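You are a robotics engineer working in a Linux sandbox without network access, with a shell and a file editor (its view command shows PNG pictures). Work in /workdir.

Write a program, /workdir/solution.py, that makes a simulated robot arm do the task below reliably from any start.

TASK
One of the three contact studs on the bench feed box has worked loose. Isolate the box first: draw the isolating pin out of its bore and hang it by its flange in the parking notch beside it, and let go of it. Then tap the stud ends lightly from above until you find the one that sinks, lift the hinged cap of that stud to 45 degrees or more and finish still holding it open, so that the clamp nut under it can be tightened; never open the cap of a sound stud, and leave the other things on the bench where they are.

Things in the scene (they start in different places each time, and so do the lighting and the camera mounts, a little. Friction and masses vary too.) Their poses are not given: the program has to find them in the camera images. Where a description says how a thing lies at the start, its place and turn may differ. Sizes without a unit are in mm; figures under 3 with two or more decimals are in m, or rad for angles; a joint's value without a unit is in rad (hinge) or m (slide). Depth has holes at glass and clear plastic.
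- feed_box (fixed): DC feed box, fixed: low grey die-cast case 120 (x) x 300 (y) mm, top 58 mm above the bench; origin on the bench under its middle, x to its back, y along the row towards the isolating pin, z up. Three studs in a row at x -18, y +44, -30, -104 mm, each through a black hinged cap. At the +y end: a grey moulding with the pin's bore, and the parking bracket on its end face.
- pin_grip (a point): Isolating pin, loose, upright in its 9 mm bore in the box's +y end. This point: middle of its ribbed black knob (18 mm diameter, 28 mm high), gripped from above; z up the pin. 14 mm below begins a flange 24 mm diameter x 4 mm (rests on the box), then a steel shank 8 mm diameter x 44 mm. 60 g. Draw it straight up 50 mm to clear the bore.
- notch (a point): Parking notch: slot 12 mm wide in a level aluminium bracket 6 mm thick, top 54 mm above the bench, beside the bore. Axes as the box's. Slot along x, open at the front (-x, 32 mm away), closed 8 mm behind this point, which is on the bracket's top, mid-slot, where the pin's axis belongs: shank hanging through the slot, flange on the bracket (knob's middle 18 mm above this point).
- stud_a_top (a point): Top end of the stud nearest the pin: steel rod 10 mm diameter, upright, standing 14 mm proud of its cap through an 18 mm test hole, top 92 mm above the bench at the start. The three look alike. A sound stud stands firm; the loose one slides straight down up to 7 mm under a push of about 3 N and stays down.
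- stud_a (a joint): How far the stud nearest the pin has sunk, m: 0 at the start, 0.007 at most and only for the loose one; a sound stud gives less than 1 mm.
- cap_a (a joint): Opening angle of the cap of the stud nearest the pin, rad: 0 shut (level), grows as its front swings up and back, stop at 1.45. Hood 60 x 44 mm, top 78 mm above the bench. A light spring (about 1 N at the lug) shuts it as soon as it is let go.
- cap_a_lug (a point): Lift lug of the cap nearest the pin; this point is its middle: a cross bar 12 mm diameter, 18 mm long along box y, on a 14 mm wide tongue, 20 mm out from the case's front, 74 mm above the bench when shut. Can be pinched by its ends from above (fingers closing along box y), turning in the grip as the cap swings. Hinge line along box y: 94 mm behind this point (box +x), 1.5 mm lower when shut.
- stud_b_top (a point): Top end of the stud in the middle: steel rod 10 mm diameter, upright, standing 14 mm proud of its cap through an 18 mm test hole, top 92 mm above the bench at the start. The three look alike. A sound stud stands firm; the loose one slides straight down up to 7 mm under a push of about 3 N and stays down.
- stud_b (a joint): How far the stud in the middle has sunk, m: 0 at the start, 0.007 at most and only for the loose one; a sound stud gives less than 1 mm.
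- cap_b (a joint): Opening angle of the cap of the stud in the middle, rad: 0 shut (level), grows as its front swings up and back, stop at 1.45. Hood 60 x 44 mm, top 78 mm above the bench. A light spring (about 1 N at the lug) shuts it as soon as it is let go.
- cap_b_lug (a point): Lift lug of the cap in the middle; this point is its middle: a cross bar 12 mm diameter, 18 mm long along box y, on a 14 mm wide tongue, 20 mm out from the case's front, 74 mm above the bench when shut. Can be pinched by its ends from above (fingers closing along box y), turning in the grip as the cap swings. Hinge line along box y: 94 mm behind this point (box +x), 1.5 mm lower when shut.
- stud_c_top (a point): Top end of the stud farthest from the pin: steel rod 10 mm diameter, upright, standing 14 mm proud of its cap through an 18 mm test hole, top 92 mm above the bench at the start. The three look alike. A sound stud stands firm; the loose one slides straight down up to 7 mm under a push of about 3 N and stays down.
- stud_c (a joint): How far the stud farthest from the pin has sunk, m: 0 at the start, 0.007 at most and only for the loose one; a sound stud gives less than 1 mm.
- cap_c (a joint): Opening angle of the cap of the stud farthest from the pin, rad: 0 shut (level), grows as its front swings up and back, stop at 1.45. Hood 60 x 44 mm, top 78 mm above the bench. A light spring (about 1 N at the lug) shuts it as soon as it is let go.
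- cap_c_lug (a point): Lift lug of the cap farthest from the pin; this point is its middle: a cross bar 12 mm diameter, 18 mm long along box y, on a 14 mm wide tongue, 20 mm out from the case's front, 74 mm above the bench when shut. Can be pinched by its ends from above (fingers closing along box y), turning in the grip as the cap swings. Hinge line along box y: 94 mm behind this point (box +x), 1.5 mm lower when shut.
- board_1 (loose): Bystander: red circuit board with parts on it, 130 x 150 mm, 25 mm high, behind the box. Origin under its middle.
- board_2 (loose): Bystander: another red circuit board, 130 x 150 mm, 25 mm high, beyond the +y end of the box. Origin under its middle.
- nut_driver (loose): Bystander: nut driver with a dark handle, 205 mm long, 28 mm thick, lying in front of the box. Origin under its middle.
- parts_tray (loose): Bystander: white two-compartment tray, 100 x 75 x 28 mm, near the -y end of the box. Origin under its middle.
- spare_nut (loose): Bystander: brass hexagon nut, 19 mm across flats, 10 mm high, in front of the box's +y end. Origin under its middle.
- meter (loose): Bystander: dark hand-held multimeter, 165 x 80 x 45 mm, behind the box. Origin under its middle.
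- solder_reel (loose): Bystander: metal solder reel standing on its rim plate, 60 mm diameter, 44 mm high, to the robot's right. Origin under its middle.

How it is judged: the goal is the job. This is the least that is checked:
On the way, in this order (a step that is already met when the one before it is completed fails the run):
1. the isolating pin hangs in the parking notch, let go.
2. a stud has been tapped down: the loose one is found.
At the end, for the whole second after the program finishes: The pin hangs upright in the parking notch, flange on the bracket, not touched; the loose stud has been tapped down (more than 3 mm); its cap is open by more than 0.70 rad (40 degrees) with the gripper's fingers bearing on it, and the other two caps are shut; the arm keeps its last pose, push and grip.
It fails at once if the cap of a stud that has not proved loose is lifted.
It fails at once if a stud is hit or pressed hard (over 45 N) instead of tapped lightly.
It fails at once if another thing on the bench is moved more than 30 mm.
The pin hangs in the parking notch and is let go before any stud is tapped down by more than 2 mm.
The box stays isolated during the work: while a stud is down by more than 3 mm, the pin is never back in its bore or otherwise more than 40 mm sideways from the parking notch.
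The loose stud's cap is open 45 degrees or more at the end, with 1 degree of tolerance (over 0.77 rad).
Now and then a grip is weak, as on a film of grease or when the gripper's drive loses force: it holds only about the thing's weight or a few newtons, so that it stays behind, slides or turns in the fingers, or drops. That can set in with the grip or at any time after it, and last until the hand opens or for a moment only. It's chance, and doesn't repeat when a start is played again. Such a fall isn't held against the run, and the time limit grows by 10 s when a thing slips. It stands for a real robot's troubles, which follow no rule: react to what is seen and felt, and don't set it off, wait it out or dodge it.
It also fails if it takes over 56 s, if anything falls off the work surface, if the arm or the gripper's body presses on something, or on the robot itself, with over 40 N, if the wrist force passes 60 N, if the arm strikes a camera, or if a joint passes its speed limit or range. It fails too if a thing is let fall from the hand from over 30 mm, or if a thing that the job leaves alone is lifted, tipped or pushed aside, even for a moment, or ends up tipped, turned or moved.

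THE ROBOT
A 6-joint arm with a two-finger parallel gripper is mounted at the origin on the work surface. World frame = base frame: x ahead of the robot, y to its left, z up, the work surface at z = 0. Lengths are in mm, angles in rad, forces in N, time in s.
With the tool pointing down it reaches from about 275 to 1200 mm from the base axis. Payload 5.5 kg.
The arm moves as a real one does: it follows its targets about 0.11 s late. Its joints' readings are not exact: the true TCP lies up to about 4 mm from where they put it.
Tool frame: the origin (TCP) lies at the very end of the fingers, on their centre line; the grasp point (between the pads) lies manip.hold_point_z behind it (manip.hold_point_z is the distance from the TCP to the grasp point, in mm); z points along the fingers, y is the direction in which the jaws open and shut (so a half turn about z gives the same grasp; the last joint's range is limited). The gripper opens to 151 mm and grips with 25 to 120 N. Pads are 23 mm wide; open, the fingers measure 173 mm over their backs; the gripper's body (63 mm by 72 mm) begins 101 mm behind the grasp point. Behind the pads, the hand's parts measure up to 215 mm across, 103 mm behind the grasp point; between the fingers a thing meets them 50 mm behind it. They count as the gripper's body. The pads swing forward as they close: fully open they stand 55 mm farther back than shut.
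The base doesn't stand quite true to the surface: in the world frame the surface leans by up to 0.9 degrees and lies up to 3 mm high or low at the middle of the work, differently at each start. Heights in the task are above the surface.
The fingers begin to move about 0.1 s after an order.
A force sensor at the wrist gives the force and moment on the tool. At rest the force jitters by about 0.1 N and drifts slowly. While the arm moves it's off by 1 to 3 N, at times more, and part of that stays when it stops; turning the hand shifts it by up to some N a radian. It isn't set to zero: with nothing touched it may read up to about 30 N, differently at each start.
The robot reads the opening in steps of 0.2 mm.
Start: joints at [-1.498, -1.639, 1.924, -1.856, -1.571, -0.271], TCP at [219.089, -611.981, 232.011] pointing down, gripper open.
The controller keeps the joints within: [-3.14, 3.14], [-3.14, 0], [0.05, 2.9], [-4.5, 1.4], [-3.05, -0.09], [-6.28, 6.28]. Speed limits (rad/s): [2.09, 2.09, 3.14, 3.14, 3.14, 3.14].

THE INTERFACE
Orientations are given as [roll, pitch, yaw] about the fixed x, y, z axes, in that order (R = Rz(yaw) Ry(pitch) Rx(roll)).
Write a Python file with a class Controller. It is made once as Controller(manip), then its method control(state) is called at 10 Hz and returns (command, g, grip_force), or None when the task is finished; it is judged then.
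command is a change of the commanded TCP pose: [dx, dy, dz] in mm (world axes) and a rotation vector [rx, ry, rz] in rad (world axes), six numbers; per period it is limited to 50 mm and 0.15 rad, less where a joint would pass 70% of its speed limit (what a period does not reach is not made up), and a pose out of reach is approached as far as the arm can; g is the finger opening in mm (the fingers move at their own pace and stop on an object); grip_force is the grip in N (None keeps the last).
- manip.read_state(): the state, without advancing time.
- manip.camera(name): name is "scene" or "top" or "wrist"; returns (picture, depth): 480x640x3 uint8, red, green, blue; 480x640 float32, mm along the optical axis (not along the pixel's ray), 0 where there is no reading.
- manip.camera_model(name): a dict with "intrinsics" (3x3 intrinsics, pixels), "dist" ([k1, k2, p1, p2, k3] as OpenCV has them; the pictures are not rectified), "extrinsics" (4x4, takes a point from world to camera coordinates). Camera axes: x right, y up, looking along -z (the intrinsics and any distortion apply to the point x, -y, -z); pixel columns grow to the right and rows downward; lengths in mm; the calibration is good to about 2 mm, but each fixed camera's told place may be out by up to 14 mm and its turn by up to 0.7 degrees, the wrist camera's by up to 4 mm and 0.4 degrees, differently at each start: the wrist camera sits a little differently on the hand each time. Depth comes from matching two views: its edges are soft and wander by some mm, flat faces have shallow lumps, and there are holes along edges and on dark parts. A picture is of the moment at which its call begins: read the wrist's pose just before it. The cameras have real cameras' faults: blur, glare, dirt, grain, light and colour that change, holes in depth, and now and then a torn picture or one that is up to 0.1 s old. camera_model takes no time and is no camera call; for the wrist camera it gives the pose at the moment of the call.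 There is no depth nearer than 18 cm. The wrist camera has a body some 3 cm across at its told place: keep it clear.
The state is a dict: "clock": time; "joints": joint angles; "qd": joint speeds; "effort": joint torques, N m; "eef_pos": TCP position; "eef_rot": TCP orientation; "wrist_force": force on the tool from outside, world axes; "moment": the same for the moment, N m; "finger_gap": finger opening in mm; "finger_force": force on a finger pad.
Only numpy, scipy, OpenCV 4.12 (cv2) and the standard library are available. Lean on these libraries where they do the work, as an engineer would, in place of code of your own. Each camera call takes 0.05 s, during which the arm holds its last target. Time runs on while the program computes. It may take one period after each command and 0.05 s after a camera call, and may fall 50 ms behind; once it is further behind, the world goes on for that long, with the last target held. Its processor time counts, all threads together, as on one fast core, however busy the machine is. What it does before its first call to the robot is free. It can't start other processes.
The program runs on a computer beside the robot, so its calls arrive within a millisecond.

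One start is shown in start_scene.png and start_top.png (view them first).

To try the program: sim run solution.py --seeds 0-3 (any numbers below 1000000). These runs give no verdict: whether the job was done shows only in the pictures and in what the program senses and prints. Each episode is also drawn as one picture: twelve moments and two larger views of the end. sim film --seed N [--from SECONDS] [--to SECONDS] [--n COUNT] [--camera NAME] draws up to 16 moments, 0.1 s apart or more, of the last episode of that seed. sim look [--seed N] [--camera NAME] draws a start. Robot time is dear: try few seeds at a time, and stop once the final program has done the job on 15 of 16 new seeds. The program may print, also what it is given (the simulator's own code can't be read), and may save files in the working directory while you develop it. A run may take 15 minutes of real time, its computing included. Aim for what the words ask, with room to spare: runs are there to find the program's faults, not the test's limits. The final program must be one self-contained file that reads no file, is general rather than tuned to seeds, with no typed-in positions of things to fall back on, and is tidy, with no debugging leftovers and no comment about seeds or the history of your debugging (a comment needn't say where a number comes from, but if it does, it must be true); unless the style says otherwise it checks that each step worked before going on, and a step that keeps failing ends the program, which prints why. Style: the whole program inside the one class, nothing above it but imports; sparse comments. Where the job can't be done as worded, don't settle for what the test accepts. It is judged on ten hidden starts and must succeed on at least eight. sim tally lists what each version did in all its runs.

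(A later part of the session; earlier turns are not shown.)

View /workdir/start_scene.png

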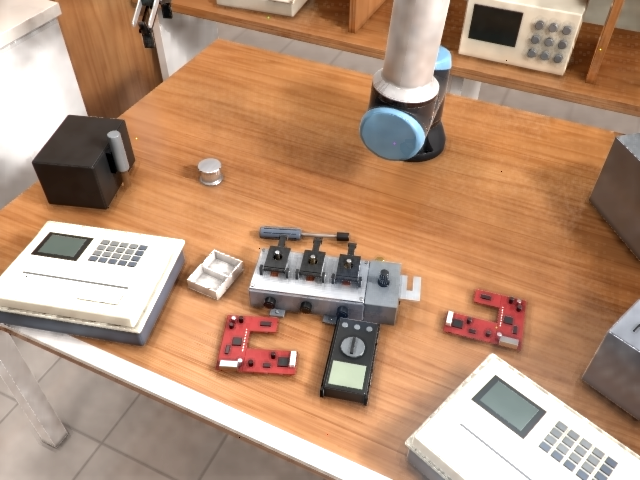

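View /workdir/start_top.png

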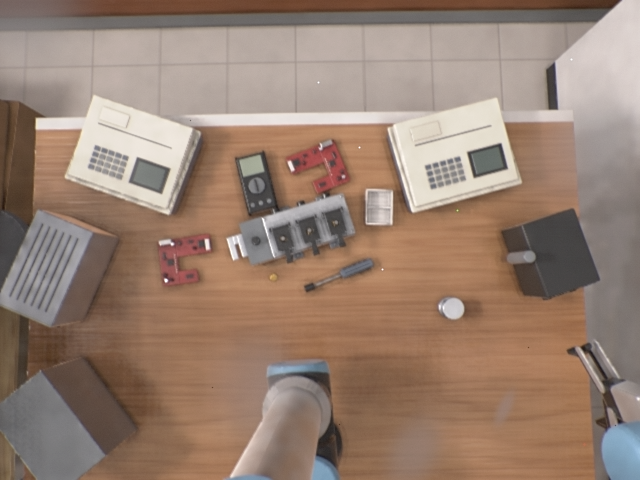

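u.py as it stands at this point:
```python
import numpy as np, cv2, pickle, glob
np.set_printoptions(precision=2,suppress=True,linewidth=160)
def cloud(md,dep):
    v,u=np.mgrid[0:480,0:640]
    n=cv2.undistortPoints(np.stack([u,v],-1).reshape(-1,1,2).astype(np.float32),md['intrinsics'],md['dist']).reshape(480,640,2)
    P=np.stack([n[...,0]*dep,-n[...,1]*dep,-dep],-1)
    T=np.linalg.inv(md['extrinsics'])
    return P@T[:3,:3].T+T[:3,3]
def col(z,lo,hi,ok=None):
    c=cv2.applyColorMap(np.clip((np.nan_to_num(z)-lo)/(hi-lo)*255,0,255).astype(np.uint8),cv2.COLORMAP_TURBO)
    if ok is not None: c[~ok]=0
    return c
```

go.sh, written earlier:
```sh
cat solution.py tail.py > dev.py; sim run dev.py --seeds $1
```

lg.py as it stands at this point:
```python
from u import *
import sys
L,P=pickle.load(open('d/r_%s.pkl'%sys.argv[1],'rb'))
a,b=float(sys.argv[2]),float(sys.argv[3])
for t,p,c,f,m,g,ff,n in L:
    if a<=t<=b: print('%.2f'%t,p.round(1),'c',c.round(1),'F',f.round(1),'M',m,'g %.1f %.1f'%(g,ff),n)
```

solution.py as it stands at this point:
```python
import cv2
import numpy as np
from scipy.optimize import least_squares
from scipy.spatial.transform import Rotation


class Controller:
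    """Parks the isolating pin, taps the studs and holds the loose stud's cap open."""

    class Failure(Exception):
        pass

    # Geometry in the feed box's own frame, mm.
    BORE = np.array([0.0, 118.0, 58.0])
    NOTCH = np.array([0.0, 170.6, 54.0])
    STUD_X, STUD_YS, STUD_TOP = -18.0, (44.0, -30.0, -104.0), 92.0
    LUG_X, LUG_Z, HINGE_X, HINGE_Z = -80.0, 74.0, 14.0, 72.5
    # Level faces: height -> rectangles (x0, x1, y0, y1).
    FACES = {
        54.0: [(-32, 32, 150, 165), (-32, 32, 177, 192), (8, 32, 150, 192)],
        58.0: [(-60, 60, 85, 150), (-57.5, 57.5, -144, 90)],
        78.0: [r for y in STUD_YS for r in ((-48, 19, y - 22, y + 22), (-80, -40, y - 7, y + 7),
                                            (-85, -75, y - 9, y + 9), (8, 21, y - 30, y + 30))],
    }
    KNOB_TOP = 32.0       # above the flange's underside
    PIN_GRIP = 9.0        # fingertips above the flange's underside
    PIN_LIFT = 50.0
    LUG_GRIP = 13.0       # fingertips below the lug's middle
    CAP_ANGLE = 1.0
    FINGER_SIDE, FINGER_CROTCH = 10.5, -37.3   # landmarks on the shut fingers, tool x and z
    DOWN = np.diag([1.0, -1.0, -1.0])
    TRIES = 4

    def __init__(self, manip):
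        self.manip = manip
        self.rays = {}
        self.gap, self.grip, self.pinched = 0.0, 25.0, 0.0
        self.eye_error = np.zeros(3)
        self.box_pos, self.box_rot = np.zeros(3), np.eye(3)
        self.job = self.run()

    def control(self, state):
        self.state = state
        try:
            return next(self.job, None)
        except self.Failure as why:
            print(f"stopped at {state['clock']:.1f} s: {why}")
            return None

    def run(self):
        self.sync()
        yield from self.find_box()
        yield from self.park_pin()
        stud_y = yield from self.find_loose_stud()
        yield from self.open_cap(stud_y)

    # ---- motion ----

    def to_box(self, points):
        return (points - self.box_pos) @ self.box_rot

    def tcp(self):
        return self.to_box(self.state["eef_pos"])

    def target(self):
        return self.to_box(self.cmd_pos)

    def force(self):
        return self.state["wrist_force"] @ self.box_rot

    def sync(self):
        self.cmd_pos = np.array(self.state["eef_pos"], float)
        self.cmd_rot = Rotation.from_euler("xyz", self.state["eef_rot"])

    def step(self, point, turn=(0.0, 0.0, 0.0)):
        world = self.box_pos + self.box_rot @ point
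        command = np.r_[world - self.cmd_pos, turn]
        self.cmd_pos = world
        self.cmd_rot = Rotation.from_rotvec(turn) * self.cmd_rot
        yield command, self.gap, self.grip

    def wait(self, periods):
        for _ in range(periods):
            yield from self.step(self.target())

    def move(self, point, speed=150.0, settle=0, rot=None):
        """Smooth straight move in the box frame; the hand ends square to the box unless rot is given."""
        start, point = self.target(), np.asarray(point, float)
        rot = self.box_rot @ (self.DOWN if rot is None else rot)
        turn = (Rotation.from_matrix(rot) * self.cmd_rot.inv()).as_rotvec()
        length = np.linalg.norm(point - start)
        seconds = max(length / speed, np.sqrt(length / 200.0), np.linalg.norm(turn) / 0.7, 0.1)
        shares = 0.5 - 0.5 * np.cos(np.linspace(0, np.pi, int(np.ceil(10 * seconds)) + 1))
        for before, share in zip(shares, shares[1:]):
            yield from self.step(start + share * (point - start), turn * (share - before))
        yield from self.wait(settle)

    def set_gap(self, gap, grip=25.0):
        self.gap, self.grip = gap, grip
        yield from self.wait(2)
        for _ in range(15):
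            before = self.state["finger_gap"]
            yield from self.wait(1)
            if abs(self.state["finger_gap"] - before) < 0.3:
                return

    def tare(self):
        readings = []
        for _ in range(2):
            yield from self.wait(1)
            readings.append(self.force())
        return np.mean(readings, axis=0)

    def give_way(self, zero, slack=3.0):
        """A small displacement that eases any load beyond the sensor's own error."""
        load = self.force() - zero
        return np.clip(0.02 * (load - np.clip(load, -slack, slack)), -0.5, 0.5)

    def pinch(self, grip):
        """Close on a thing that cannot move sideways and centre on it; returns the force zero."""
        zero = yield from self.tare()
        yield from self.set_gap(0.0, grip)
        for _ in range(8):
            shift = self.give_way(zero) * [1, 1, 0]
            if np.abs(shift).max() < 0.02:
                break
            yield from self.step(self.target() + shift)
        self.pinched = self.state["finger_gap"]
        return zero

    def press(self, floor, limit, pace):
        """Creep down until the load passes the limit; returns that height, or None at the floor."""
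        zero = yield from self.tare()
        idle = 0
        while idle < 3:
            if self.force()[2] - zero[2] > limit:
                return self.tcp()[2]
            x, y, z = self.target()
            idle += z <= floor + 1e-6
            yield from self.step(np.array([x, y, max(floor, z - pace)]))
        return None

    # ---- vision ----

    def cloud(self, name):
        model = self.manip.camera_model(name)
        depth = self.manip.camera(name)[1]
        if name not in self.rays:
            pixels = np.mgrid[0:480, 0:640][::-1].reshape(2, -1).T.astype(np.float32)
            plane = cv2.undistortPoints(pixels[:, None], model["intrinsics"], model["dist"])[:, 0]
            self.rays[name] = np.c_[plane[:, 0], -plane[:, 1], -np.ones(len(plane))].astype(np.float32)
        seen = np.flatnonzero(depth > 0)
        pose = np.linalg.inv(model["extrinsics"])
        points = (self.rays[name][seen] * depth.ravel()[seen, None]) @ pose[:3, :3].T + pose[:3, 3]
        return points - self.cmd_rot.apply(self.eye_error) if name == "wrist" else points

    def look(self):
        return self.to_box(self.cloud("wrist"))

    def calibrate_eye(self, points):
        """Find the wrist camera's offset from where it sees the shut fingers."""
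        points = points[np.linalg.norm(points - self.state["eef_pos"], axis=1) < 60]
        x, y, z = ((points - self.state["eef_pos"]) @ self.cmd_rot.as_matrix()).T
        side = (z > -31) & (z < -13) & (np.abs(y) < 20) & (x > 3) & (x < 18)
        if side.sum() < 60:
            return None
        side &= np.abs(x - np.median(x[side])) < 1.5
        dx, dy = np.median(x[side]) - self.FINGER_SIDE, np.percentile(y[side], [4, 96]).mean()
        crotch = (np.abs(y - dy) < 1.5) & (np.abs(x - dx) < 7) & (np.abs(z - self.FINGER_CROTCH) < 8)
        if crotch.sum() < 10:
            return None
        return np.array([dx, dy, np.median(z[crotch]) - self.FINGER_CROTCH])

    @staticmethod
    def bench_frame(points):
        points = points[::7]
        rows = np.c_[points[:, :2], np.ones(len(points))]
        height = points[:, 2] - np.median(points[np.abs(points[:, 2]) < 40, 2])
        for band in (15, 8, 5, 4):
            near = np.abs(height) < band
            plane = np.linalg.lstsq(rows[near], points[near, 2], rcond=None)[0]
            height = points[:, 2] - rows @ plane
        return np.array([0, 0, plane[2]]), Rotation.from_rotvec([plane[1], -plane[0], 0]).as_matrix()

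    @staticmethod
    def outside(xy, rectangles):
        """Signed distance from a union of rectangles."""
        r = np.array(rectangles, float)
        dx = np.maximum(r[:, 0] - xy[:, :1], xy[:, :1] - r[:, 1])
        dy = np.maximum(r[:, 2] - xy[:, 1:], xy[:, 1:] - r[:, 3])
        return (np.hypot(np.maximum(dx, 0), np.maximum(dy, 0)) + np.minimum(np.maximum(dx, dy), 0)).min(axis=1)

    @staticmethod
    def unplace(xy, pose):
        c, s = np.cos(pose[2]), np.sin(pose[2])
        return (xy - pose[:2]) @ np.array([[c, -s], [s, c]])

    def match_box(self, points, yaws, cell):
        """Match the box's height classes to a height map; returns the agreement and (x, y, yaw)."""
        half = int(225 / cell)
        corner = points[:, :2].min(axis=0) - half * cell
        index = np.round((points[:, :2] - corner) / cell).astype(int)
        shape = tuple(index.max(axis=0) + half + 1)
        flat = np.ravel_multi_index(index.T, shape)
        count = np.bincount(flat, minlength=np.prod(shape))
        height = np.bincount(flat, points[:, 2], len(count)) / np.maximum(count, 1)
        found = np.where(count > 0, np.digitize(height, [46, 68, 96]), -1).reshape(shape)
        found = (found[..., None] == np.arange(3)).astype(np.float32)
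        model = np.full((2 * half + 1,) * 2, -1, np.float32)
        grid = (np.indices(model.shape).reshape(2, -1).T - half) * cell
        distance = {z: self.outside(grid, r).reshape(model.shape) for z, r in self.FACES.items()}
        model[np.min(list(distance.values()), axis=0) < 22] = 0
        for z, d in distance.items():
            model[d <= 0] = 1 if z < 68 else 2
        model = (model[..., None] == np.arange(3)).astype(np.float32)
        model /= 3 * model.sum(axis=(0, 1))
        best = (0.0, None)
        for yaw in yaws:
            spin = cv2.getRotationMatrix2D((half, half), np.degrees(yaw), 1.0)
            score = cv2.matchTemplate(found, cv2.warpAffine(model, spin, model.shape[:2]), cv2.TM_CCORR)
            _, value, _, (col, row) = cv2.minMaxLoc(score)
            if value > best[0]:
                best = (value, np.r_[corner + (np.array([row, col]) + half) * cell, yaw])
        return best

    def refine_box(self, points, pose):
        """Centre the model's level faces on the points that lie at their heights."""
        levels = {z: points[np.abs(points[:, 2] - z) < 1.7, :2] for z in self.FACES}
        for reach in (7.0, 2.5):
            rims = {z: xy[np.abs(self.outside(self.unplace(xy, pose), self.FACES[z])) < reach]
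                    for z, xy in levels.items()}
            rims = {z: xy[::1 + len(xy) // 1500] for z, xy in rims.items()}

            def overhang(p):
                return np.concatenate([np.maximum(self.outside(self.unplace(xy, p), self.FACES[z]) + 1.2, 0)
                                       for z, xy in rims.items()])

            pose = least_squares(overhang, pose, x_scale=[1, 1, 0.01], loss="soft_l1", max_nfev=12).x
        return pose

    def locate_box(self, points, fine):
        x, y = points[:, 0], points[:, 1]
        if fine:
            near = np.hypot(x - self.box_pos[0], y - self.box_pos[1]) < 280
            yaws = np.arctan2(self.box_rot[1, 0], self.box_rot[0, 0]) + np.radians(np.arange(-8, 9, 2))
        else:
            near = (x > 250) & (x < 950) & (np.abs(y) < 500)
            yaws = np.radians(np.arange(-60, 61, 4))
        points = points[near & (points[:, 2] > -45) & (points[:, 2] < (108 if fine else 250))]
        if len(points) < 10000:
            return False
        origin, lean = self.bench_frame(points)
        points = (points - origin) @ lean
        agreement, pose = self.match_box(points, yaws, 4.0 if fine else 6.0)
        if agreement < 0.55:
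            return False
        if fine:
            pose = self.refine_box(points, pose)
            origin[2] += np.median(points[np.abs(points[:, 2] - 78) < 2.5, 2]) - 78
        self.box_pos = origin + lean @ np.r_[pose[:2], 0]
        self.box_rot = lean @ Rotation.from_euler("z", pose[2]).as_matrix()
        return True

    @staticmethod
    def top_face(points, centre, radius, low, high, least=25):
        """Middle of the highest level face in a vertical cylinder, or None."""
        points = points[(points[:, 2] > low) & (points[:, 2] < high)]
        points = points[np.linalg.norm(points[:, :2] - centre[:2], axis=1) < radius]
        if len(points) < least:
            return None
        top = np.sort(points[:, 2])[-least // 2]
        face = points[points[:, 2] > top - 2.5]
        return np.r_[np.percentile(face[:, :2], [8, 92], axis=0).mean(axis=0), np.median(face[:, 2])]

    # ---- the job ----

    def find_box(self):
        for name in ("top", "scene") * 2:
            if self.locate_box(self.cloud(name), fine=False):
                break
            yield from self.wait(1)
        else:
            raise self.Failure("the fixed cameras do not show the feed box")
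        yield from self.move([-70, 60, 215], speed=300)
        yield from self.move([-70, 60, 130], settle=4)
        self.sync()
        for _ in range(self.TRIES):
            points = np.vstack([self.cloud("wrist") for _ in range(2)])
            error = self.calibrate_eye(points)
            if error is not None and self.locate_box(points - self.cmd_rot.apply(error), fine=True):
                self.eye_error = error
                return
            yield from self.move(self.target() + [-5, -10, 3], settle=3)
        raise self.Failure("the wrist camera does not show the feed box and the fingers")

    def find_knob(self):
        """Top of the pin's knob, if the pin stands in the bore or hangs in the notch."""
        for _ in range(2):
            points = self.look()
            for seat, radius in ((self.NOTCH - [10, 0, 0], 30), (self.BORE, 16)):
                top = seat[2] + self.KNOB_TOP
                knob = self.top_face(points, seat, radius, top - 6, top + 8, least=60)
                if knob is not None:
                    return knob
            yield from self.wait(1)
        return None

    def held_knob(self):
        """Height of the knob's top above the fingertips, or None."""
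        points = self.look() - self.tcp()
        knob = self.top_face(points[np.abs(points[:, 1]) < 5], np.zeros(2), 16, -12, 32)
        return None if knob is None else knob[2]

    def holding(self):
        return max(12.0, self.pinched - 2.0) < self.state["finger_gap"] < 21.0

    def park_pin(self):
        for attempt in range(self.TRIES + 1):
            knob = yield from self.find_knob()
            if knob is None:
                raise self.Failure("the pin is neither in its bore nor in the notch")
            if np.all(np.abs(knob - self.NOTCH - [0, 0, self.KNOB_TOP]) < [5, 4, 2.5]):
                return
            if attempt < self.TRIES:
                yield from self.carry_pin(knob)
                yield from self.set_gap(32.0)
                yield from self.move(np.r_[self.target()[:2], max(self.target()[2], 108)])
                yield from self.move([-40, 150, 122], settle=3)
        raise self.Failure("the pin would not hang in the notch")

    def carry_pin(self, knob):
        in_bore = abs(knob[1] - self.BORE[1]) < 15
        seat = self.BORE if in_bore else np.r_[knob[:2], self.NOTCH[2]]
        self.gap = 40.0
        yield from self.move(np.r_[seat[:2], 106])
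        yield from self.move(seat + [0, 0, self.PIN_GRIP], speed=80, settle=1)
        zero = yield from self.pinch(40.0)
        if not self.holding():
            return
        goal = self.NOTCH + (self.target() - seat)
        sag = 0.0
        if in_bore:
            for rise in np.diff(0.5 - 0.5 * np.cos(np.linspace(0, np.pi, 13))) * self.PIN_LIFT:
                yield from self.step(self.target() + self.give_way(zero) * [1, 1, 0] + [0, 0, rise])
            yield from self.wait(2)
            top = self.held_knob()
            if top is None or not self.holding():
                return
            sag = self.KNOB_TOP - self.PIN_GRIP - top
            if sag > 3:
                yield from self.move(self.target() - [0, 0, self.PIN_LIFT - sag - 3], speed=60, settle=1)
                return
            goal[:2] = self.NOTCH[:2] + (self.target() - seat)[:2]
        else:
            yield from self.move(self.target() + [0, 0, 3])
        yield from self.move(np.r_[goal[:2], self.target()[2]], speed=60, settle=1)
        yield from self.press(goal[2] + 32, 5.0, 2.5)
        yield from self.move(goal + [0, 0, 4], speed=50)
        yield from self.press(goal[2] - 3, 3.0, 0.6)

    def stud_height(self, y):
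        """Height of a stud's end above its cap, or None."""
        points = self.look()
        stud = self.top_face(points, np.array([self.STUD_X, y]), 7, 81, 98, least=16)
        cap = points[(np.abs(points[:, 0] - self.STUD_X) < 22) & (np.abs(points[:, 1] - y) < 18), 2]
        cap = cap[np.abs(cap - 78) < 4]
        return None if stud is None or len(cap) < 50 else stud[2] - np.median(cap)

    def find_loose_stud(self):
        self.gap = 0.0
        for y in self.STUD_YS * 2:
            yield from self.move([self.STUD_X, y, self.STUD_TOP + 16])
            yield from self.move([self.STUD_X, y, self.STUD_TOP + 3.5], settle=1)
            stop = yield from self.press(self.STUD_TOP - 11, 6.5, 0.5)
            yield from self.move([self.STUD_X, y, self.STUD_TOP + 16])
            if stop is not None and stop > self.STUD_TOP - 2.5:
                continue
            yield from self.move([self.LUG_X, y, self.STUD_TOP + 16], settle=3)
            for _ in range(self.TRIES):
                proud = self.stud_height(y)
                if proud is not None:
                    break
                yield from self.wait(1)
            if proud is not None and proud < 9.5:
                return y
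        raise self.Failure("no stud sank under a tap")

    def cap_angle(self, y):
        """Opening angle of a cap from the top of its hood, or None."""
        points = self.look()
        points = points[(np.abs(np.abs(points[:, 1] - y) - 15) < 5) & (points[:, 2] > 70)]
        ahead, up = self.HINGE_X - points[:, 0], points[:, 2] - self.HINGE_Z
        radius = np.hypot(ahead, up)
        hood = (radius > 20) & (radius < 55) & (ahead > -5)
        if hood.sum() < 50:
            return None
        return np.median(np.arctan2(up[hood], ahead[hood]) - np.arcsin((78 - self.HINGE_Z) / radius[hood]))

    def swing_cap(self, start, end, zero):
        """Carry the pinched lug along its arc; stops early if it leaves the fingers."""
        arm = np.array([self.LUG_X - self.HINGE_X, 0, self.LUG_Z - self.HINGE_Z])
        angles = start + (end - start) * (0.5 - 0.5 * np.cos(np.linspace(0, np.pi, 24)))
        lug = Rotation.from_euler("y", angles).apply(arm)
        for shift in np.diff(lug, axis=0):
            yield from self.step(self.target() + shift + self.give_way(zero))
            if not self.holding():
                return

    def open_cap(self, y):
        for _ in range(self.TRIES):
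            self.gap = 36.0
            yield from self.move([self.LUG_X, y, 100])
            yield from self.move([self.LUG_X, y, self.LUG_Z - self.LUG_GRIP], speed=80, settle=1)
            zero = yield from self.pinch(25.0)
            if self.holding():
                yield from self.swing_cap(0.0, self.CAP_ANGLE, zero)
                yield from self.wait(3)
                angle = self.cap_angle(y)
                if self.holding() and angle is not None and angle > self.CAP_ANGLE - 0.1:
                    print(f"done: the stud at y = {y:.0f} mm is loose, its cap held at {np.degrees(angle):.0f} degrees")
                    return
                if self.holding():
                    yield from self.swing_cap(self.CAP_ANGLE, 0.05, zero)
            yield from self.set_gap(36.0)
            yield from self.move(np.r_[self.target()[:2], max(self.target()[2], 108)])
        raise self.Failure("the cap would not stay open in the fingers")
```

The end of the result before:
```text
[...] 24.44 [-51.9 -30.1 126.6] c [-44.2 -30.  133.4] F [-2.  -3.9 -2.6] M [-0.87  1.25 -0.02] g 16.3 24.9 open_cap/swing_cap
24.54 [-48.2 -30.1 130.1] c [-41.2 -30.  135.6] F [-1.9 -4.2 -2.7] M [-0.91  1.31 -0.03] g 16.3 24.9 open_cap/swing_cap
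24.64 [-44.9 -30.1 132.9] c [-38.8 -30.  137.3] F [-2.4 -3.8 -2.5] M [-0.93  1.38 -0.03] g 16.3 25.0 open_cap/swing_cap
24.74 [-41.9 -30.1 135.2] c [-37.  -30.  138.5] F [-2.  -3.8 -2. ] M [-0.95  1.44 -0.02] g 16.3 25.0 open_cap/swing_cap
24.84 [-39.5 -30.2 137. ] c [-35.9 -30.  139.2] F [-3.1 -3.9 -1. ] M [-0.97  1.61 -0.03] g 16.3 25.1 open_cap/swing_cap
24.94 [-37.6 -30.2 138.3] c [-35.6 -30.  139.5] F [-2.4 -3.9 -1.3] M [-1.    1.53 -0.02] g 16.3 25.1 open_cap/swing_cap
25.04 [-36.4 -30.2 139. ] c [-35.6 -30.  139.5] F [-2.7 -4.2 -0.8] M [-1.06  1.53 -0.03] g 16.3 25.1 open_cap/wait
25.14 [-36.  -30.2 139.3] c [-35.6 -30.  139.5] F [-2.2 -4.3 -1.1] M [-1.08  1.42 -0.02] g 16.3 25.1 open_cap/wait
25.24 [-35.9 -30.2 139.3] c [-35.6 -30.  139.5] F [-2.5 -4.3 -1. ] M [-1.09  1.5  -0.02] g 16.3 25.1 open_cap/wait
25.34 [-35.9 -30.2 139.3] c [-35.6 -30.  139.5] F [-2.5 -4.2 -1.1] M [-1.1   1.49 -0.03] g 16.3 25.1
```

```bash
cd /workdir; sh go.sh 2-7 | cut -c1-140
```

```text
seed 2: ran (23.57 s, 0.17 s of it while the program computed)
  peaks (forces smoothed over 0.04 s; joint_speed as a share of its limit): {'wrist_N': 20.01, 'joint_speed': 0.45}
  printed:
    3.6 calibrate_eye [-0.49  1.28 -0.25] | tcp [-70.01  59.98 130.  ] gap 0.0
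    3.6 find_knob [ -0.02 117.34  89.97] | tcp [-59.82  65.43 134.44] gap 0.0
    5.8 pinch [ 0.02 -1.   -6.18] | tcp [  0.2  118.04  67.37] gap 15.1
    7.2 held_knob 22.64 | tcp [ -0.05 118.01 116.95] gap 15.1
    9.6 press None | tcp [ -0.05 170.6   95.02] gap 15.1
    11.1 press 63.67 | tcp [  0.12 170.61  63.67] gap 15.1
    12.8 find_knob [  0.76 169.83  86.45] | tcp [-39.94 149.99 122.08] gap 32.0
    16.9 press 83.28 | tcp [-17.86  44.04  83.28] gap 0.0
    18.2 stud_height 6.89 | tcp [-79.98  44.   108.05] gap 0.0
    19.6 pinch [ 0.01 -0.97 -6.28] | tcp [-79.97  44.11  61.16] gap 16.3
    21.9 swing_cap None | tcp [-36.58  43.92 138.88] gap 16.3
    22.2 cap_angle 0.97 | tcp [-35.98  43.92 139.27] gap 16.3
    done: the stud at y = 44 mm is loose, its cap held at 55 degrees
    log 21859570
seed 3: ran (26.57 s, 0.17 s of it while the program computed)
  peaks (forces smoothed over 0.04 s; joint_speed as a share of its limit): {'wrist_N': 26.26, 'joint_speed': 0.5}
  printed:
    3.9 calibrate_eye [ 2.19  0.61 -1.4 ] | tcp [-70.06  60.03 129.99] gap 0.0
    3.9 find_knob [ -0.1  117.08  90.12] | tcp [-62.94  54.19 136.83] gap 0.0
    6.0 pinch [ 1.23 -0.14 -0.08] | tcp [  0.25 117.92  67.39] gap 15.1
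    7.4 held_knob 22.87 | tcp [ -0.03 117.98 116.93] gap 15.1
    9.8 press None | tcp [ -0.07 170.55  94.94] gap 15.1
    11.4 press 63.25 | tcp [  0.22 170.57  63.25] gap 15.1
    13.1 find_knob [  0.71 170.77  86.12] | tcp [-39.95 149.96 122.03] gap 32.0
    15.7 press 90.76 | tcp [-17.89  43.94  90.76] gap 0.0
    19.8 press 83.92 | tcp [-17.8  -30.09  83.92] gap 0.0
    21.1 stud_height 6.84 | tcp [-79.96 -30.03 108.04] gap 0.0
    22.6 pinch [ 1.35 -0.08 -0.04] | tcp [-79.94 -30.19  61.18] gap 16.3
    24.9 swing_cap None | tcp [-36.46 -30.2  138.94] gap 16.3
    25.2 cap_angle 0.96 | tcp [-35.93 -30.2  139.26] gap 16.3
    done: the stud at y = -30 mm is loose, its cap held at 55 degrees
    log 21859598
seed 4: ran (23.58 s, 0.18 s of it while the program computed)
  peaks (forces smoothed over 0.04 s; joint_speed as a share of its limit): {'wrist_N': 17.48, 'joint_speed': 0.49}
  printed:
    3.6 calibrate_eye [2.45 0.08 3.61] | tcp [-70.03  59.96 129.98] gap 0.0
    3.6 find_knob [ -0.08 117.35  90.22] | tcp [-73.89  63.87 121.56] gap 0.0
    5.8 pinch [-3.32 -1.35 -1.36] | tcp [  0.26 117.99  67.38] gap 15.1
    7.2 held_knob 23.1 | tcp [ -0.   118.03 116.98] gap 15.1
    9.6 press None | tcp [ -0.08 170.61  94.95] gap 15.1
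    11.1 press 63.45 | tcp [ -0.02 170.62  63.45] gap 15.1
    12.8 find_knob [  0.8  170.32  86.34] | tcp [-39.99 150.03 122.05] gap 32.0
    16.8 press 83.95 | tcp [-17.82  43.97  83.95] gap 0.0
    18.1 stud_height 7.1 | tcp [-79.95  44.03 108.07] gap 0.0
    19.6 pinch [-3.41 -1.13 -1.83] | tcp [-79.97  44.12  61.15] gap 16.3
    21.9 swing_cap None | tcp [-36.54  44.02 138.93] gap 16.3
    22.2 cap_angle 0.96 | tcp [-35.97  44.03 139.27] gap 16.3
    done: the stud at y = 44 mm is loose, its cap held at 55 degrees
    log 21859564
seed 5: ran (23.46 s, 0.16 s of it while the program computed)
  peaks (forces smoothed over 0.04 s; joint_speed as a share of its limit): {'wrist_N': 15.74, 'joint_speed': 0.43}
  printed:
    3.5 calibrate_eye [4.77 1.67 2.12] | tcp [-70.01  60.   129.99] gap 0.0
    3.5 find_knob [ -0.12 117.15  90.08] | tcp [-66.33  59.33 124.08] gap 0.0
    5.7 pinch [ 0.56 -6.38 -0.79] | tcp [  0.24 117.93  67.35] gap 15.1
    7.1 held_knob 23.12 | tcp [ -0.03 118.01 116.95] gap 15.1
    9.5 press None | tcp [ -0.11 170.63  94.91] gap 15.1
    11.0 press 63.48 | tcp [  0.01 170.59  63.48] gap 15.1
    12.7 find_knob [  0.61 170.76  86.38] | tcp [-39.98 150.02 122.01] gap 32.0
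    16.7 press 83.74 | tcp [-17.89  43.97  83.74] gap 0.0
    18.0 stud_height 6.98 | tcp [-79.98  44.01 108.02] gap 0.0
    19.5 pinch [ 0.23 -6.48 -0.77] | tcp [-79.99  43.86  61.15] gap 16.3
    21.8 swing_cap None | tcp [-36.48  43.79 138.91] gap 16.3
    22.1 cap_angle 0.97 | tcp [-35.93  43.79 139.27] gap 16.3
    done: the stud at y = 44 mm is loose, its cap held at 55 degrees
    log 21859624
seed 6: ran (23.57 s, 0.07 s of it while the program computed)
  peaks (forces smoothed over 0.04 s; joint_speed as a share of its limit): {'wrist_N': 15.9, 'joint_speed': 0.51}
  printed:
    3.8 calibrate_eye [ 1.79  1.14 -2.69] | tcp [-69.96  60.01 130.  ] gap -0.0
    3.8 find_knob [ -0.05 117.63  89.92] | tcp [-71.69  57.65 134.48] gap -0.0
    5.9 pinch [-4.87  5.26  0.83] | tcp [  0.3  117.98  67.36] gap 15.1
    7.3 held_knob 22.96 | tcp [ -0.05 117.99 116.92] gap 15.1
    9.7 press None | tcp [ -0.07 170.59  94.94] gap 15.1
    11.2 press 63.4 | tcp [ -0.04 170.59  63.4 ] gap 15.1
    12.9 find_knob [  0.63 170.3   86.11] | tcp [-39.99 150.01 122.02] gap 32.0
    16.9 press 83.85 | tcp [-17.84  43.99  83.85] gap 0.0
    18.2 stud_height 6.96 | tcp [-79.96  44.   108.02] gap 0.0
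    19.6 pinch [-4.72  5.19  0.67] | tcp [-79.98  44.09  61.13] gap 16.3
    21.9 swing_cap None | tcp [-36.54  44.05 138.87] gap 16.3
    22.2 cap_angle 0.97 | tcp [-35.99  44.07 139.23] gap 16.3
    done: the stud at y = 44 mm is loose, its cap held at 55 degrees
    log 21866481
seed 7: ran (29.48 s, 0.18 s of it while the program computed)
  peaks (forces smoothed over 0.04 s; joint_speed as a share of its limit): {'wrist_N': 17.05, 'joint_speed': 0.52}
  printed:
    3.9 calibrate_eye [ 1.95 -0.58 -1.13] | tcp [-70.02  60.03 129.99] gap -0.0
    3.9 find_knob [  0.04 117.16  90.1 ] | tcp [-70.4   61.38 124.07] gap -0.0
    6.0 pinch [ 0.46 -3.32  0.32] | tcp [  0.23 118.02  67.34] gap 15.1
    7.4 held_knob 23.29 | tcp [ -0.01 117.99 116.92] gap 15.1
    9.8 press None | tcp [ -0.06 170.6   94.94] gap 15.1
    11.3 press 63.56 | tcp [  0.08 170.59  63.56] gap 15.1
    13.0 find_knob [  0.62 170.28  86.75] | tcp [-39.96 150.02 122.05] gap 32.0
    15.6 press 90.68 | tcp [-17.9   44.02  90.68] gap 0.0
    18.5 press 90.28 | tcp [-17.86 -30.02  90.28] gap 0.0
    22.8 press 83.22 | tcp [ -17.89 -103.99   83.22] gap 0.0
    24.1 stud_height 6.87 | tcp [ -79.96 -103.99  108.02] gap 0.0
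    25.5 pinch [ 0.3  -3.68  0.65] | tcp [ -79.97 -103.86   61.13] gap 16.3
    27.8 swing_cap None | tcp [ -36.51 -104.11  138.99] gap 16.3
    28.1 cap_angle 0.93 | tcp [ -35.91 -104.1   139.35] gap 16.3
    done: the stud at y = -104 mm is loose, its cap held at 54 degrees
    log 21866547
seed 2 drawn, picture: /workdir/pics/film_11_2.png
seed 3 drawn, picture: /workdir/pics/film_11_3.png
seed 4 drawn, picture: /workdir/pics/film_11_4.png
seed 5 drawn, picture: /workdir/pics/film_11_5.png
seed 6 drawn, picture: /workdir/pics/film_11_6.png
seed 7 drawn, picture: /workdir/pics/film_11_7.png
6 run
```

```bash
cd /workdir; cat > pk.py <<'E'
from u import *
import sys
for i in sys.argv[1:]:
    L,P=pickle.load(open('d/r_%s.pkl'%i,'rb'))
    F=np.array([l[3] for l in L]); z=np.median(F[35:],0); pk={}
    for l in L[35:]:
        k=l[7]; pk[k]=max(pk.get(k,0),np.linalg.norm(l[3]-z))
    pl=[l[3][2]-z[2] for l in L if 'stud/press' in l[7] and 85<l[1][2]<89]
    print(i,'plateau %.1f'%np.median(pl),{k:round(float(v)) for k,v in pk.items() if v>6})
E
python3 pk.py 21859570 21859598 21859564 21859624 21866481 21866547; python3 lg.py 21859598 11 11.8
python3 - <<'E'
s=open('solution.py').read()
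def rep(a,b):
    global s
    assert s.count(a)==1,a
    s=s.replace(a,b)
def between(a,b,new):
    global s
    i=s.index(a); j=s.index(b,i) if b else len(s)
    s=s[:i]+new+s[j:]
rep("    PIN_GRIP = 9.0 ","    SHANK = 44.0\n    PIN_GRIP = 9.0 ")
rep("CAP_ANGLE = 1.0","CAP_ANGLE = 1.05")
rep("-0.5, 0.5)\n\n    def pinch","-1.0, 1.0)\n\n    def pinch")
between("    def press(","    # ---- vision","")
between("    def held_knob(","    def holding(",'''    def pin_sag(self):
        """How far the pin has slid down in the fingers, or None if its knob is not seen there."""
        fingertips = self.to_box(self.manip.read_state()["eef_pos"])
        points = self.look() - fingertips
        knob = self.top_face(points[np.abs(points[:, 1]) < 5], np.zeros(2), 16, -12, 32)
        return None if knob is None else self.KNOB_TOP - self.PIN_GRIP - knob[2]

''')
between("    def carry_pin(","    def stud_height(",'''    def carry_pin(self, knob):
        """One try at bringing the pin to the notch; returns when the fingers should open."""
        in_bore = abs(knob[1] - self.BORE[1]) < 15
        seat = self.BORE if in_bore else np.r_[knob[:2], self.NOTCH[2]]
        self.gap = 40.0
        yield from self.move(np.r_[seat[:2], 106])
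        yield from self.move(seat + [0, 0, self.PIN_GRIP], speed=80, settle=1)
        zero = yield from self.pinch(40.0)
        if not self.holding():
            return
        if not in_bore:
            yield from self.move(self.target() + [0, 0, 4])
        elif not (yield from self.draw_pin(zero)):
            return
        above = self.target() + np.r_[(self.NOTCH - seat)[:2], 0]
        for nudge in ([0, 0, 0], [-12, 0, 0], [-12, 3, 0], [-12, -3, 0]):
            yield from self.move(above + nudge, speed=60, settle=1)
            if (yield from self.lower_pin(self.NOTCH[2])):
                return
            yield from self.move(np.r_[self.target()[:2], above[2]])
        raise self.Failure("the pin's shank does not enter the notch")

    def draw_pin(self, zero):
        """Lift the pin clear of its bore; False if it stayed behind or slid and was set back."""
        rise, sag = self.PIN_LIFT, 0.0
        while rise > 2:
            for share in np.diff(self.ease(2 + int(rise / 5))):
                yield from self.step(self.target() + self.give_way(zero) * [1, 1, 0] + [0, 0, share * rise])
                if not self.holding():
                    return False
            yield from self.wait(2)
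            seen = self.pin_sag()
            if seen is None or seen > self.PIN_LIFT - self.SHANK + 2:
                yield from self.lower_pin(self.BORE[2])
                return False
            rise, sag = seen - sag, seen
        return True

    def lower_pin(self, seat):
        """Lower the pin until it rests or leaves the fingers; False if its tip is blocked on the way in."""
        zero = yield from self.tare()
        sag = 0.0
        while self.holding() and self.tcp()[2] > seat + self.PIN_GRIP - 2.5:
            load = self.force()[2] - zero[2]
            seen = self.pin_sag()
            sag = sag if seen is None else seen
            room = self.target()[2] - self.PIN_GRIP - sag - seat
            if load > 3.5:
                yield from self.step(np.r_[self.target()[:2], self.tcp()[2] + 0.3])
                return room < self.SHANK / 2
            entering = -4 < room - self.SHANK < 5
            pace = 1.2 if entering else np.clip((room - 1.0) / 2.5, 0.4, 4.0)
            yield from self.step(self.target() - [0, 0, pace])
        return True

''')
between("    def find_loose_stud(","    def cap_angle(",'''    def tap(self, y, limit):
        """Creep down on a stud until the load passes the limit; returns the height reached."""
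        yield from self.move([self.STUD_X, y, self.STUD_TOP + 16])
        yield from self.move([self.STUD_X, y, self.STUD_TOP + 2.5], settle=1)
        zero = yield from self.tare()
        while self.force()[2] - zero[2] < limit and self.tcp()[2] > self.STUD_TOP - 11:
            yield from self.step(self.target() - [0, 0, 0.4])
        reached = self.tcp()[2]
        yield from self.move([self.STUD_X, y, self.STUD_TOP + 16])
        return reached

    def find_loose_stud(self):
        self.gap = 0.0
        for limit in (6.0, 12.0):
            for y in self.STUD_YS:
                if (yield from self.tap(y, limit)) > self.STUD_TOP - 4:
                    continue
                yield from self.move([self.LUG_X, y, self.STUD_TOP + 16], settle=3)
                proud = yield from self.measure(self.stud_height, y)
                if proud is not None and proud < 9.5:
                    return y
        raise self.Failure("no stud sank under a tap")

''')
between("    def swing_cap(",None,'''    def swing_cap(self, start, end, zero):
        """Carry the pinched lug along its arc; stops early if it leaves the fingers or binds."""
        arm = np.array([self.LUG_X - self.HINGE_X, 0, self.LUG_Z - self.HINGE_Z])
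        lug = Rotation.from_euler("y", start + (end - start) * self.ease(24)).apply(arm)
        for shift in np.diff(lug, axis=0):
            yield from self.step(self.target() + shift + self.give_way(zero))
            if not self.holding() or np.linalg.norm(self.force() - zero) > 20:
                break
        for _ in range(3):
            yield from self.step(self.target() + self.give_way(zero))

    def open_cap(self, y):
        for _ in range(self.TRIES):
            self.gap = 36.0
            yield from self.move([self.LUG_X, y, 100])
            yield from self.move([self.LUG_X, y, self.LUG_Z - self.LUG_GRIP], speed=80, settle=1)
            zero = yield from self.pinch(25.0)
            if self.holding():
                yield from self.swing_cap(0.0, self.CAP_ANGLE, zero)
                first = yield from self.measure(self.cap_angle, y)
                yield from self.wait(3)
                angle = yield from self.measure(self.cap_angle, y)
                if self.holding() and first is not None and angle is not None:
                    if angle > max(self.CAP_ANGLE - 0.13, first - 0.025):
                        print(f"done: the loose stud is at y = {y:.0f} mm, its cap held at {np.degrees(angle):.0f} deg")
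                        return
                    yield from self.swing_cap(angle, min(angle, 0.1), zero)
            yield from self.set_gap(36.0)
            yield from self.move(np.r_[self.target()[:2], max(self.target()[2], 108)])
        raise self.Failure("the cap would not stay open in the fingers")
''')
rep("        shares = 0.5 - 0.5 * np.cos(np.linspace(0, np.pi, int(np.ceil(10 * seconds)) + 1))","        shares = self.ease(int(np.ceil(10 * seconds)))")
rep("    def move(self",'''    @staticmethod
    def ease(periods):
        return 0.5 - 0.5 * np.cos(np.linspace(0, np.pi, periods + 1))

    def move(self''')
rep(", settle=0, rot=None):",", settle=0):")
rep("the hand ends square to the box unless rot is given.","the hand ends pointing down, square to the box.")
rep("""        rot = self.box_rot @ (self.DOWN if rot is None else rot)
        turn = (Rotation.from_matrix(rot) *""","""        turn = (Rotation.from_matrix(self.box_rot @ self.DOWN) *""")
rep("    def calibrate_eye(",'''    def measure(self, gauge, *args):
        """Repeat a measurement until a picture yields it."""
        for _ in range(self.TRIES):
            value = gauge(*args)
            if value is not None:
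                return value
            yield from self.wait(1)
        return None

    def calibrate_eye(''')
between("        for _ in range(2):\n            points = self.look()","    def pin_sag",'''        points = self.look()
        for seat, radius in ((self.NOTCH - [10, 0, 0], 30), (self.BORE, 16)):
            top = seat[2] + self.KNOB_TOP
            knob = self.top_face(points, seat, radius, top - 6, top + 8, least=60)
            if knob is not None:
                return knob
        return None

''')
rep("knob = yield from self.find_knob()","knob = yield from self.measure(self.find_knob)")
rep("            seen = self.pin_sag()\n            if seen is None or","            seen = yield from self.measure(self.pin_sag)\n            if seen is None or")
open('solution.py','w').write(s)
t=open('tail.py').read()
t=t[:t.index("VERB=")]+"VERB='find_knob draw_pin lower_pin pinch tap stud_height cap_angle'.split()\n"
open('tail.py','w').write(t)
E
sh go.sh 8-13 | cut -c1-140
```

```text
21859570 plateau 2.4 {'park_pin/carry_pin/pinch/set_gap/wait': 10, 'park_pin/carry_pin': 10, 'park_pin/set_gap/wait': 22, 'find_loose_stud/move': 11, 'open_cap/pinch/set_gap/wait': 8, 'open_cap/swing_cap': 7}
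21859598 plateau 2.3 {'park_pin/carry_pin/pinch/set_gap/wait': 10, 'park_pin/carry_pin': 9, 'park_pin/set_gap/wait': 28, 'find_loose_stud/move': 17, 'find_loose_stud/press': 6, 'open_cap/pinch/set_gap/wait': 7, 'open_cap/swing_cap': 6}
21859564 plateau 2.5 {'park_pin/carry_pin/pinch/set_gap/wait': 8, 'park_pin/carry_pin': 8, 'park_pin/set_gap/wait': 16, 'find_loose_stud/move': 16, 'open_cap/pinch/set_gap/wait': 8, 'open_cap/swing_cap': 7}
21859624 plateau 2.2 {'park_pin/carry_pin/pinch/set_gap/wait': 8, 'park_pin/carry_pin': 7, 'park_pin/set_gap/wait': 18, 'find_loose_stud/move': 10, 'open_cap/pinch/set_gap/wait': 7, 'open_cap/swing_cap': 6}
21866481 plateau 2.4 {'park_pin/carry_pin/pinch/set_gap/wait': 8, 'park_pin/carry_pin': 8, 'park_pin/set_gap/wait': 16, 'find_loose_stud/move': 15, 'open_cap/pinch/set_gap/wait': 7, 'open_cap/swing_cap': 7}
21866547 plateau 2.2 {'park_pin/carry_pin/pinch/set_gap/wait': 9, 'park_pin/carry_pin': 8, 'park_pin/set_gap/wait': 19, 'find_loose_stud/move': 11, 'open_cap/pinch/set_gap/wait': 9, 'open_cap/swing_cap': 9}
11.03 [ -0.  170.6  65.2] c [ -0.  170.6  64. ] F [ 1.2  0.  -0.4] M [-0.02  0.02  0.  ] g 15.1 39.9 park_pin/carry_pin/press
11.12 [ -0.1 170.6  64.6] c [ -0.  170.6  63.4] F [ 1.4  0.2 -0.5] M [-0.04  0.01  0.  ] g 15.1 39.9 park_pin/carry_pin/press
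11.22 [ -0.1 170.6  64. ] c [ -0.  170.6  62.8] F [ 1.2  0.1 -0.3] M [-0.03  0.01  0.  ] g 15.1 39.9 park_pin/carry_pin/press
11.32 [ -0.1 170.6  63.4] c [ -0.  170.6  62.2] F [ 0.5 -0.2  1.4] M [-0.04  0.18  0.  ] g 15.1 40.1 park_pin/carry_pin/press
11.43 [  0.2 170.6  63.3] c [ -0.  170.6  62.2] F [-7.2 -1.  17.2] M [-0.43  3.27  0.01] g 15.1 41.8 park_pin/set_gap/wait
11.53 [  0.4 170.6  63.1] c [ -0.  170.6  62.2] F [-11.5  -1.6  25.3] M [-0.65  5.03  0.  ] g 15.1 42.8 park_pin/set_gap/wait
11.62 [  0.1 170.6  62.4] c [ -0.  170.6  62.2] F [ 1.1  0.2 -0.2] M [-0.03  0.03  0.01] g 29.4 0.0 park_pin/set_gap/wait
11.72 [ -0.  170.6  62.2] c [ -0.  170.6  62.2] F [1.2 0.  0.3] M [-0.03  0.01  0.  ] g 32.0 0.0 park_pin/set_gap/wait
seed 8: stopped at 27.43 s: the program stopped with an error, or used up its computing time (27.43 s, 0.18 s of it while the program comput
  peaks (forces smoothed over 0.04 s; joint_speed as a share of its limit): {'wrist_N': 11.28, 'joint_speed': 0.53}
  printed:
    Traceback (most recent call last):
      File "/workdir/dev.py", line 490, in control
        pickle.dump((s.L,s.P),open('d/r_%d.pkl'%s.id,'wb')); print('log',s.id)
        ~~~~~~~~~~~^^^^^^^^^^^^^^^^^^^^^^^^^^^^^^^^^^^^^^^^
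    OSError: [Errno 27] File too large
    4.1 find_knob [ -0.29 117.47  89.9 ] | tcp [-65.12  61.   131.99] gap 0.0
    6.2 pinch [3.19 0.08 3.68] | tcp [  0.22 118.03  67.34] gap 15.1
    7.6 draw_pin True | tcp [ -0.01 118.   116.96] gap 15.1
    12.4 lower_pin True | tcp [  0.   170.59  63.68] gap 15.1
    14.1 find_knob [  0.11 169.83  86.59] | tcp [-40. 150. 122.] gap 32.0
    17.2 tap 90.34 | tcp [-17.94  43.98 104.2 ] gap 0.0
    21.9 tap 83.13 | tcp [-17.88 -30.04 102.69] gap 0.0
    22.8 stud_height 6.82 | tcp [-79.98 -30.01 108.02] gap 0.0
    24.3 pinch [3.21 0.04 3.81] | tcp [-79.96 -29.9   61.15] gap 16.3
    27.0 cap_angle 1.0 | tcp [-31.9  -29.97 141.68] gap 16.3
    27.4 cap_angle 1.01 | tcp [-31.92 -29.98 141.68] gap 16.3
    done: the loose stud is at y = -30 mm, its cap held at 58 deg
seed 9: stopped at 31.35 s: the program stopped with an error, or used up its computing time (31.35 s, 0.2 s of it while the program compute
  peaks (forces smoothed over 0.04 s; joint_speed as a share of its limit): {'wrist_N': 12.16, 'joint_speed': 0.49}
  printed:
    Traceback (most recent call last):
      File "/workdir/dev.py", line 490, in control
        pickle.dump((s.L,s.P),open('d/r_%d.pkl'%s.id,'wb')); print('log',s.id)
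        ~~~~~~~~~~~^^^^^^^^^^^^^^^^^^^^^^^^^^^^^^^^^^^^^^^^
    OSError: [Errno 27] File too large
    3.9 find_knob [ -0.1  117.79  89.89] | tcp [-48.32  68.66 135.04] gap 0.0
    6.0 pinch [-2.94  0.41 -3.38] | tcp [  0.26 117.97  67.4 ] gap 15.1
    7.4 draw_pin True | tcp [ -0.01 117.99 116.96] gap 16.3
    12.6 lower_pin True | tcp [  0.14 170.61  63.03] gap 16.3
    14.2 find_knob [ -0.04 170.5   86.15] | tcp [-39.97 150.   122.02] gap 32.0
    17.3 tap 90.29 | tcp [-17.88  43.96 104.25] gap 0.0
    20.3 tap 89.99 | tcp [-17.87 -30.08 104.15] gap 0.0
    25.0 tap 83.08 | tcp [ -17.84 -104.1   102.77] gap 0.0
    25.9 stud_height 6.77 | tcp [ -79.98 -104.02  108.01] gap -0.0
    28.2 pinch [-3.01  0.44 -3.22] | tcp [ -79.94 -103.66   61.19] gap 16.3
    30.9 cap_angle 1.0 | tcp [ -31.84 -103.73  141.73] gap 16.3
    31.3 cap_angle 1.0 | tcp [ -31.81 -103.7   141.74] gap 16.3
    done: the loose stud is at y = -104 mm, its cap held at 57 deg
seed 10: stopped at 30.26 s: the program stopped with an error, or used up its computing time (30.26 s, 0.16 s of it while the program compu
  peaks (forces smoothed over 0.04 s; joint_speed as a share of its limit): {'wrist_N': 15.55, 'joint_speed': 0.49}
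  printed:
    Traceback (most recent call last):
      File "/workdir/dev.py", line 490, in control
        pickle.dump((s.L,s.P),open('d/r_%d.pkl'%s.id,'wb')); print('log',s.id)
        ~~~~~~~~~~~^^^^^^^^^^^^^^^^^^^^^^^^^^^^^^^^^^^^^^^^
    OSError: [Errno 27] File too large
    3.7 find_knob [ -0.14 117.15  89.96] | tcp [-69.3   62.68 127.13] gap -0.0
    6.0 pinch [3.25 5.9  4.23] | tcp [  0.21 117.9   67.36] gap 15.1
    7.4 draw_pin True | tcp [ -0.04 118.   116.94] gap 15.1
    12.7 lower_pin True | tcp [  0.16 170.57  63.29] gap 15.1
    14.4 find_knob [  0.63 170.5   85.74] | tcp [-39.95 149.99 122.01] gap 32.0
    17.4 tap 90.33 | tcp [-17.88  43.96 104.22] gap 0.0
    20.3 tap 90.42 | tcp [-17.87 -30.08 104.25] gap 0.0
    24.8 tap 83.89 | tcp [ -17.86 -104.08  102.87] gap 0.0
    25.7 stud_height 6.88 | tcp [ -79.96 -104.01  108.03] gap 0.0
    27.2 pinch [3.27 5.89 4.26] | tcp [ -79.94 -104.13   61.18] gap 16.3
    29.9 cap_angle 1.01 | tcp [ -31.83 -104.04  141.69] gap 16.3
    30.2 cap_angle 1.01 | tcp [ -31.85 -104.03  141.68] gap 16.3
    done: the loose stud is at y = -104 mm, its cap held at 58 deg
seed 11: stopped at 24.32 s: the program stopped with an error, or used up its computing time (24.32 s, 0.17 s of it while the program compu
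  peaks (forces smoothed over 0.04 s; joint_speed as a share of its limit): {'wrist_N': 12.75, 'joint_speed': 0.49}
  printed:
    Traceback (most recent call last):
      File "/workdir/dev.py", line 490, in control
        pickle.dump((s.L,s.P),open('d/r_%d.pkl'%s.id,'wb')); print('log',s.id)
        ~~~~~~~~~~~^^^^^^^^^^^^^^^^^^^^^^^^^^^^^^^^^^^^^^^^
    OSError: [Errno 27] File too large
    3.7 find_knob [ -0.06 117.2   90.06] | tcp [-81.82  61.87 129.7 ] gap 0.0
    6.0 pinch [-2.4   2.58 -2.29] | tcp [  0.23 118.04  67.35] gap 15.1
    7.4 draw_pin True | tcp [ -0.01 117.99 116.97] gap 15.1
    12.2 lower_pin True | tcp [  0.12 170.6   63.83] gap 15.1
    13.9 find_knob [  1.04 169.85  86.89] | tcp [-39.93 149.98 122.03] gap 32.0
    18.7 tap 83.59 | tcp [-17.83  43.98 102.82] gap 0.0
    19.6 stud_height 6.88 | tcp [-79.96  43.99 108.03] gap -0.0
    21.2 pinch [-2.38  2.64 -2.22] | tcp [-79.97  44.22  61.14] gap 16.3
    23.9 cap_angle 1.02 | tcp [-31.98  43.91 141.71] gap 16.3
    24.3 cap_angle 1.02 | tcp [-32.    43.93 141.69] gap 16.3
    done: the loose stud is at y = 44 mm, its cap held at 59 deg
seed 12: stopped at 29.54 s: the program stopped with an error, or used up its computing time (29.54 s, 0.14 s of it while the program compu
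  peaks (forces smoothed over 0.04 s; joint_speed as a share of its limit): {'wrist_N': 11.63, 'joint_speed': 0.52}
  printed:
    Traceback (most recent call last):
      File "/workdir/dev.py", line 490, in control
        pickle.dump((s.L,s.P),open('d/r_%d.pkl'%s.id,'wb')); print('log',s.id)
        ~~~~~~~~~~~^^^^^^^^^^^^^^^^^^^^^^^^^^^^^^^^^^^^^^^^
    OSError: [Errno 27] File too large
    3.8 find_knob [  0.07 117.6   90.02] | tcp [-63.2   70.24 125.51] gap 0.0
    6.2 pinch [ 3.49  4.56 -1.2 ] | tcp [  0.14 117.95  67.29] gap 15.1
    7.6 draw_pin True | tcp [ -0.14 118.   116.9 ] gap 15.1
    12.6 lower_pin True | tcp [ -0.07 170.58  63.3 ] gap 15.1
    14.3 find_knob [  0.36 171.12  86.12] | tcp [-39.94 150.   122.05] gap 32.0
    17.1 tap 91.02 | tcp [-18.    44.01 102.31] gap 0.0
    19.7 tap 91.09 | tcp [-18.01 -29.99 102.28] gap 0.0
    24.1 tap 84.35 | tcp [ -17.86 -104.05  102.96] gap 0.0
    25.0 stud_height 6.94 | tcp [ -80.03 -104.01  107.97] gap 0.0
    26.4 pinch [ 3.37  4.79 -1.26] | tcp [ -80.   -104.08   61.12] gap 16.3
    29.1 cap_angle 1.01 | tcp [ -31.9  -103.99  141.64] gap 16.3
    29.5 cap_angle 1.01 | tcp [ -31.92 -104.02  141.64] gap 16.3
    done: the loose stud is at y = -104 mm, its cap held at 58 deg
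seed 13: stopped at 31.25 s: the program stopped with an error, or used up its computing time (31.25 s, 0.15 s of it while the program compu
  peaks (forces smoothed over 0.04 s; joint_speed as a share of its limit): {'wrist_N': 16.02, 'joint_speed': 0.54}
  printed:
    Traceback (most recent call last):
      File "/workdir/dev.py", line 490, in control
        pickle.dump((s.L,s.P),open('d/r_%d.pkl'%s.id,'wb')); print('log',s.id)
        ~~~~~~~~~~~^^^^^^^^^^^^^^^^^^^^^^^^^^^^^^^^^^^^^^^^
    OSError: [Errno 27] File too large
    3.8 find_knob [  0.18 117.43  90.01] | tcp [-59.46  71.68 136.29] gap 0.0
    6.0 pinch [0.02 8.76 2.88] | tcp [  0.33 117.98  67.38] gap 15.1
    7.3 draw_pin True | tcp [  0.05 117.96 116.97] gap 15.1
    12.3 lower_pin True | tcp [  0.13 170.57  63.73] gap 15.1
    14.1 find_knob [  0.49 170.03  86.43] | tcp [-39.95 149.99 122.03] gap 32.0
    17.1 tap 90.27 | tcp [-17.88  43.97 104.23] gap 0.0
    20.2 tap 89.66 | tcp [-17.88 -30.03 104.04] gap 0.0
    25.1 tap 82.49 | tcp [ -17.82 -104.1   102.58] gap 0.0
    26.0 stud_height 7.07 | tcp [ -79.96 -104.01  108.02] gap 0.0
    28.1 pinch [0.1  8.73 2.94] | tcp [ -79.95 -103.73   61.15] gap 16.3
    30.9 cap_angle 0.99 | tcp [ -31.8  -103.88  141.8 ] gap 16.0
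    31.2 cap_angle 0.99 | tcp [ -31.8  -103.9   141.79] gap 16.0
    done: the loose stud is at y = -104 mm, its cap held at 57 deg
seed 8 drawn, picture: /workdir/pics/film_17_8.png
seed 9 drawn, picture: /workdir/pics/film_17_9.png
seed 10 drawn, picture: /workdir/pics/film_17_10.png
seed 11 drawn, picture: /workdir/pics/film_17_11.png
seed 12 drawn, picture: /workdir/pics/film_17_12.png
seed 13 drawn, picture: /workdir/pics/film_17_13.png
6 run
```

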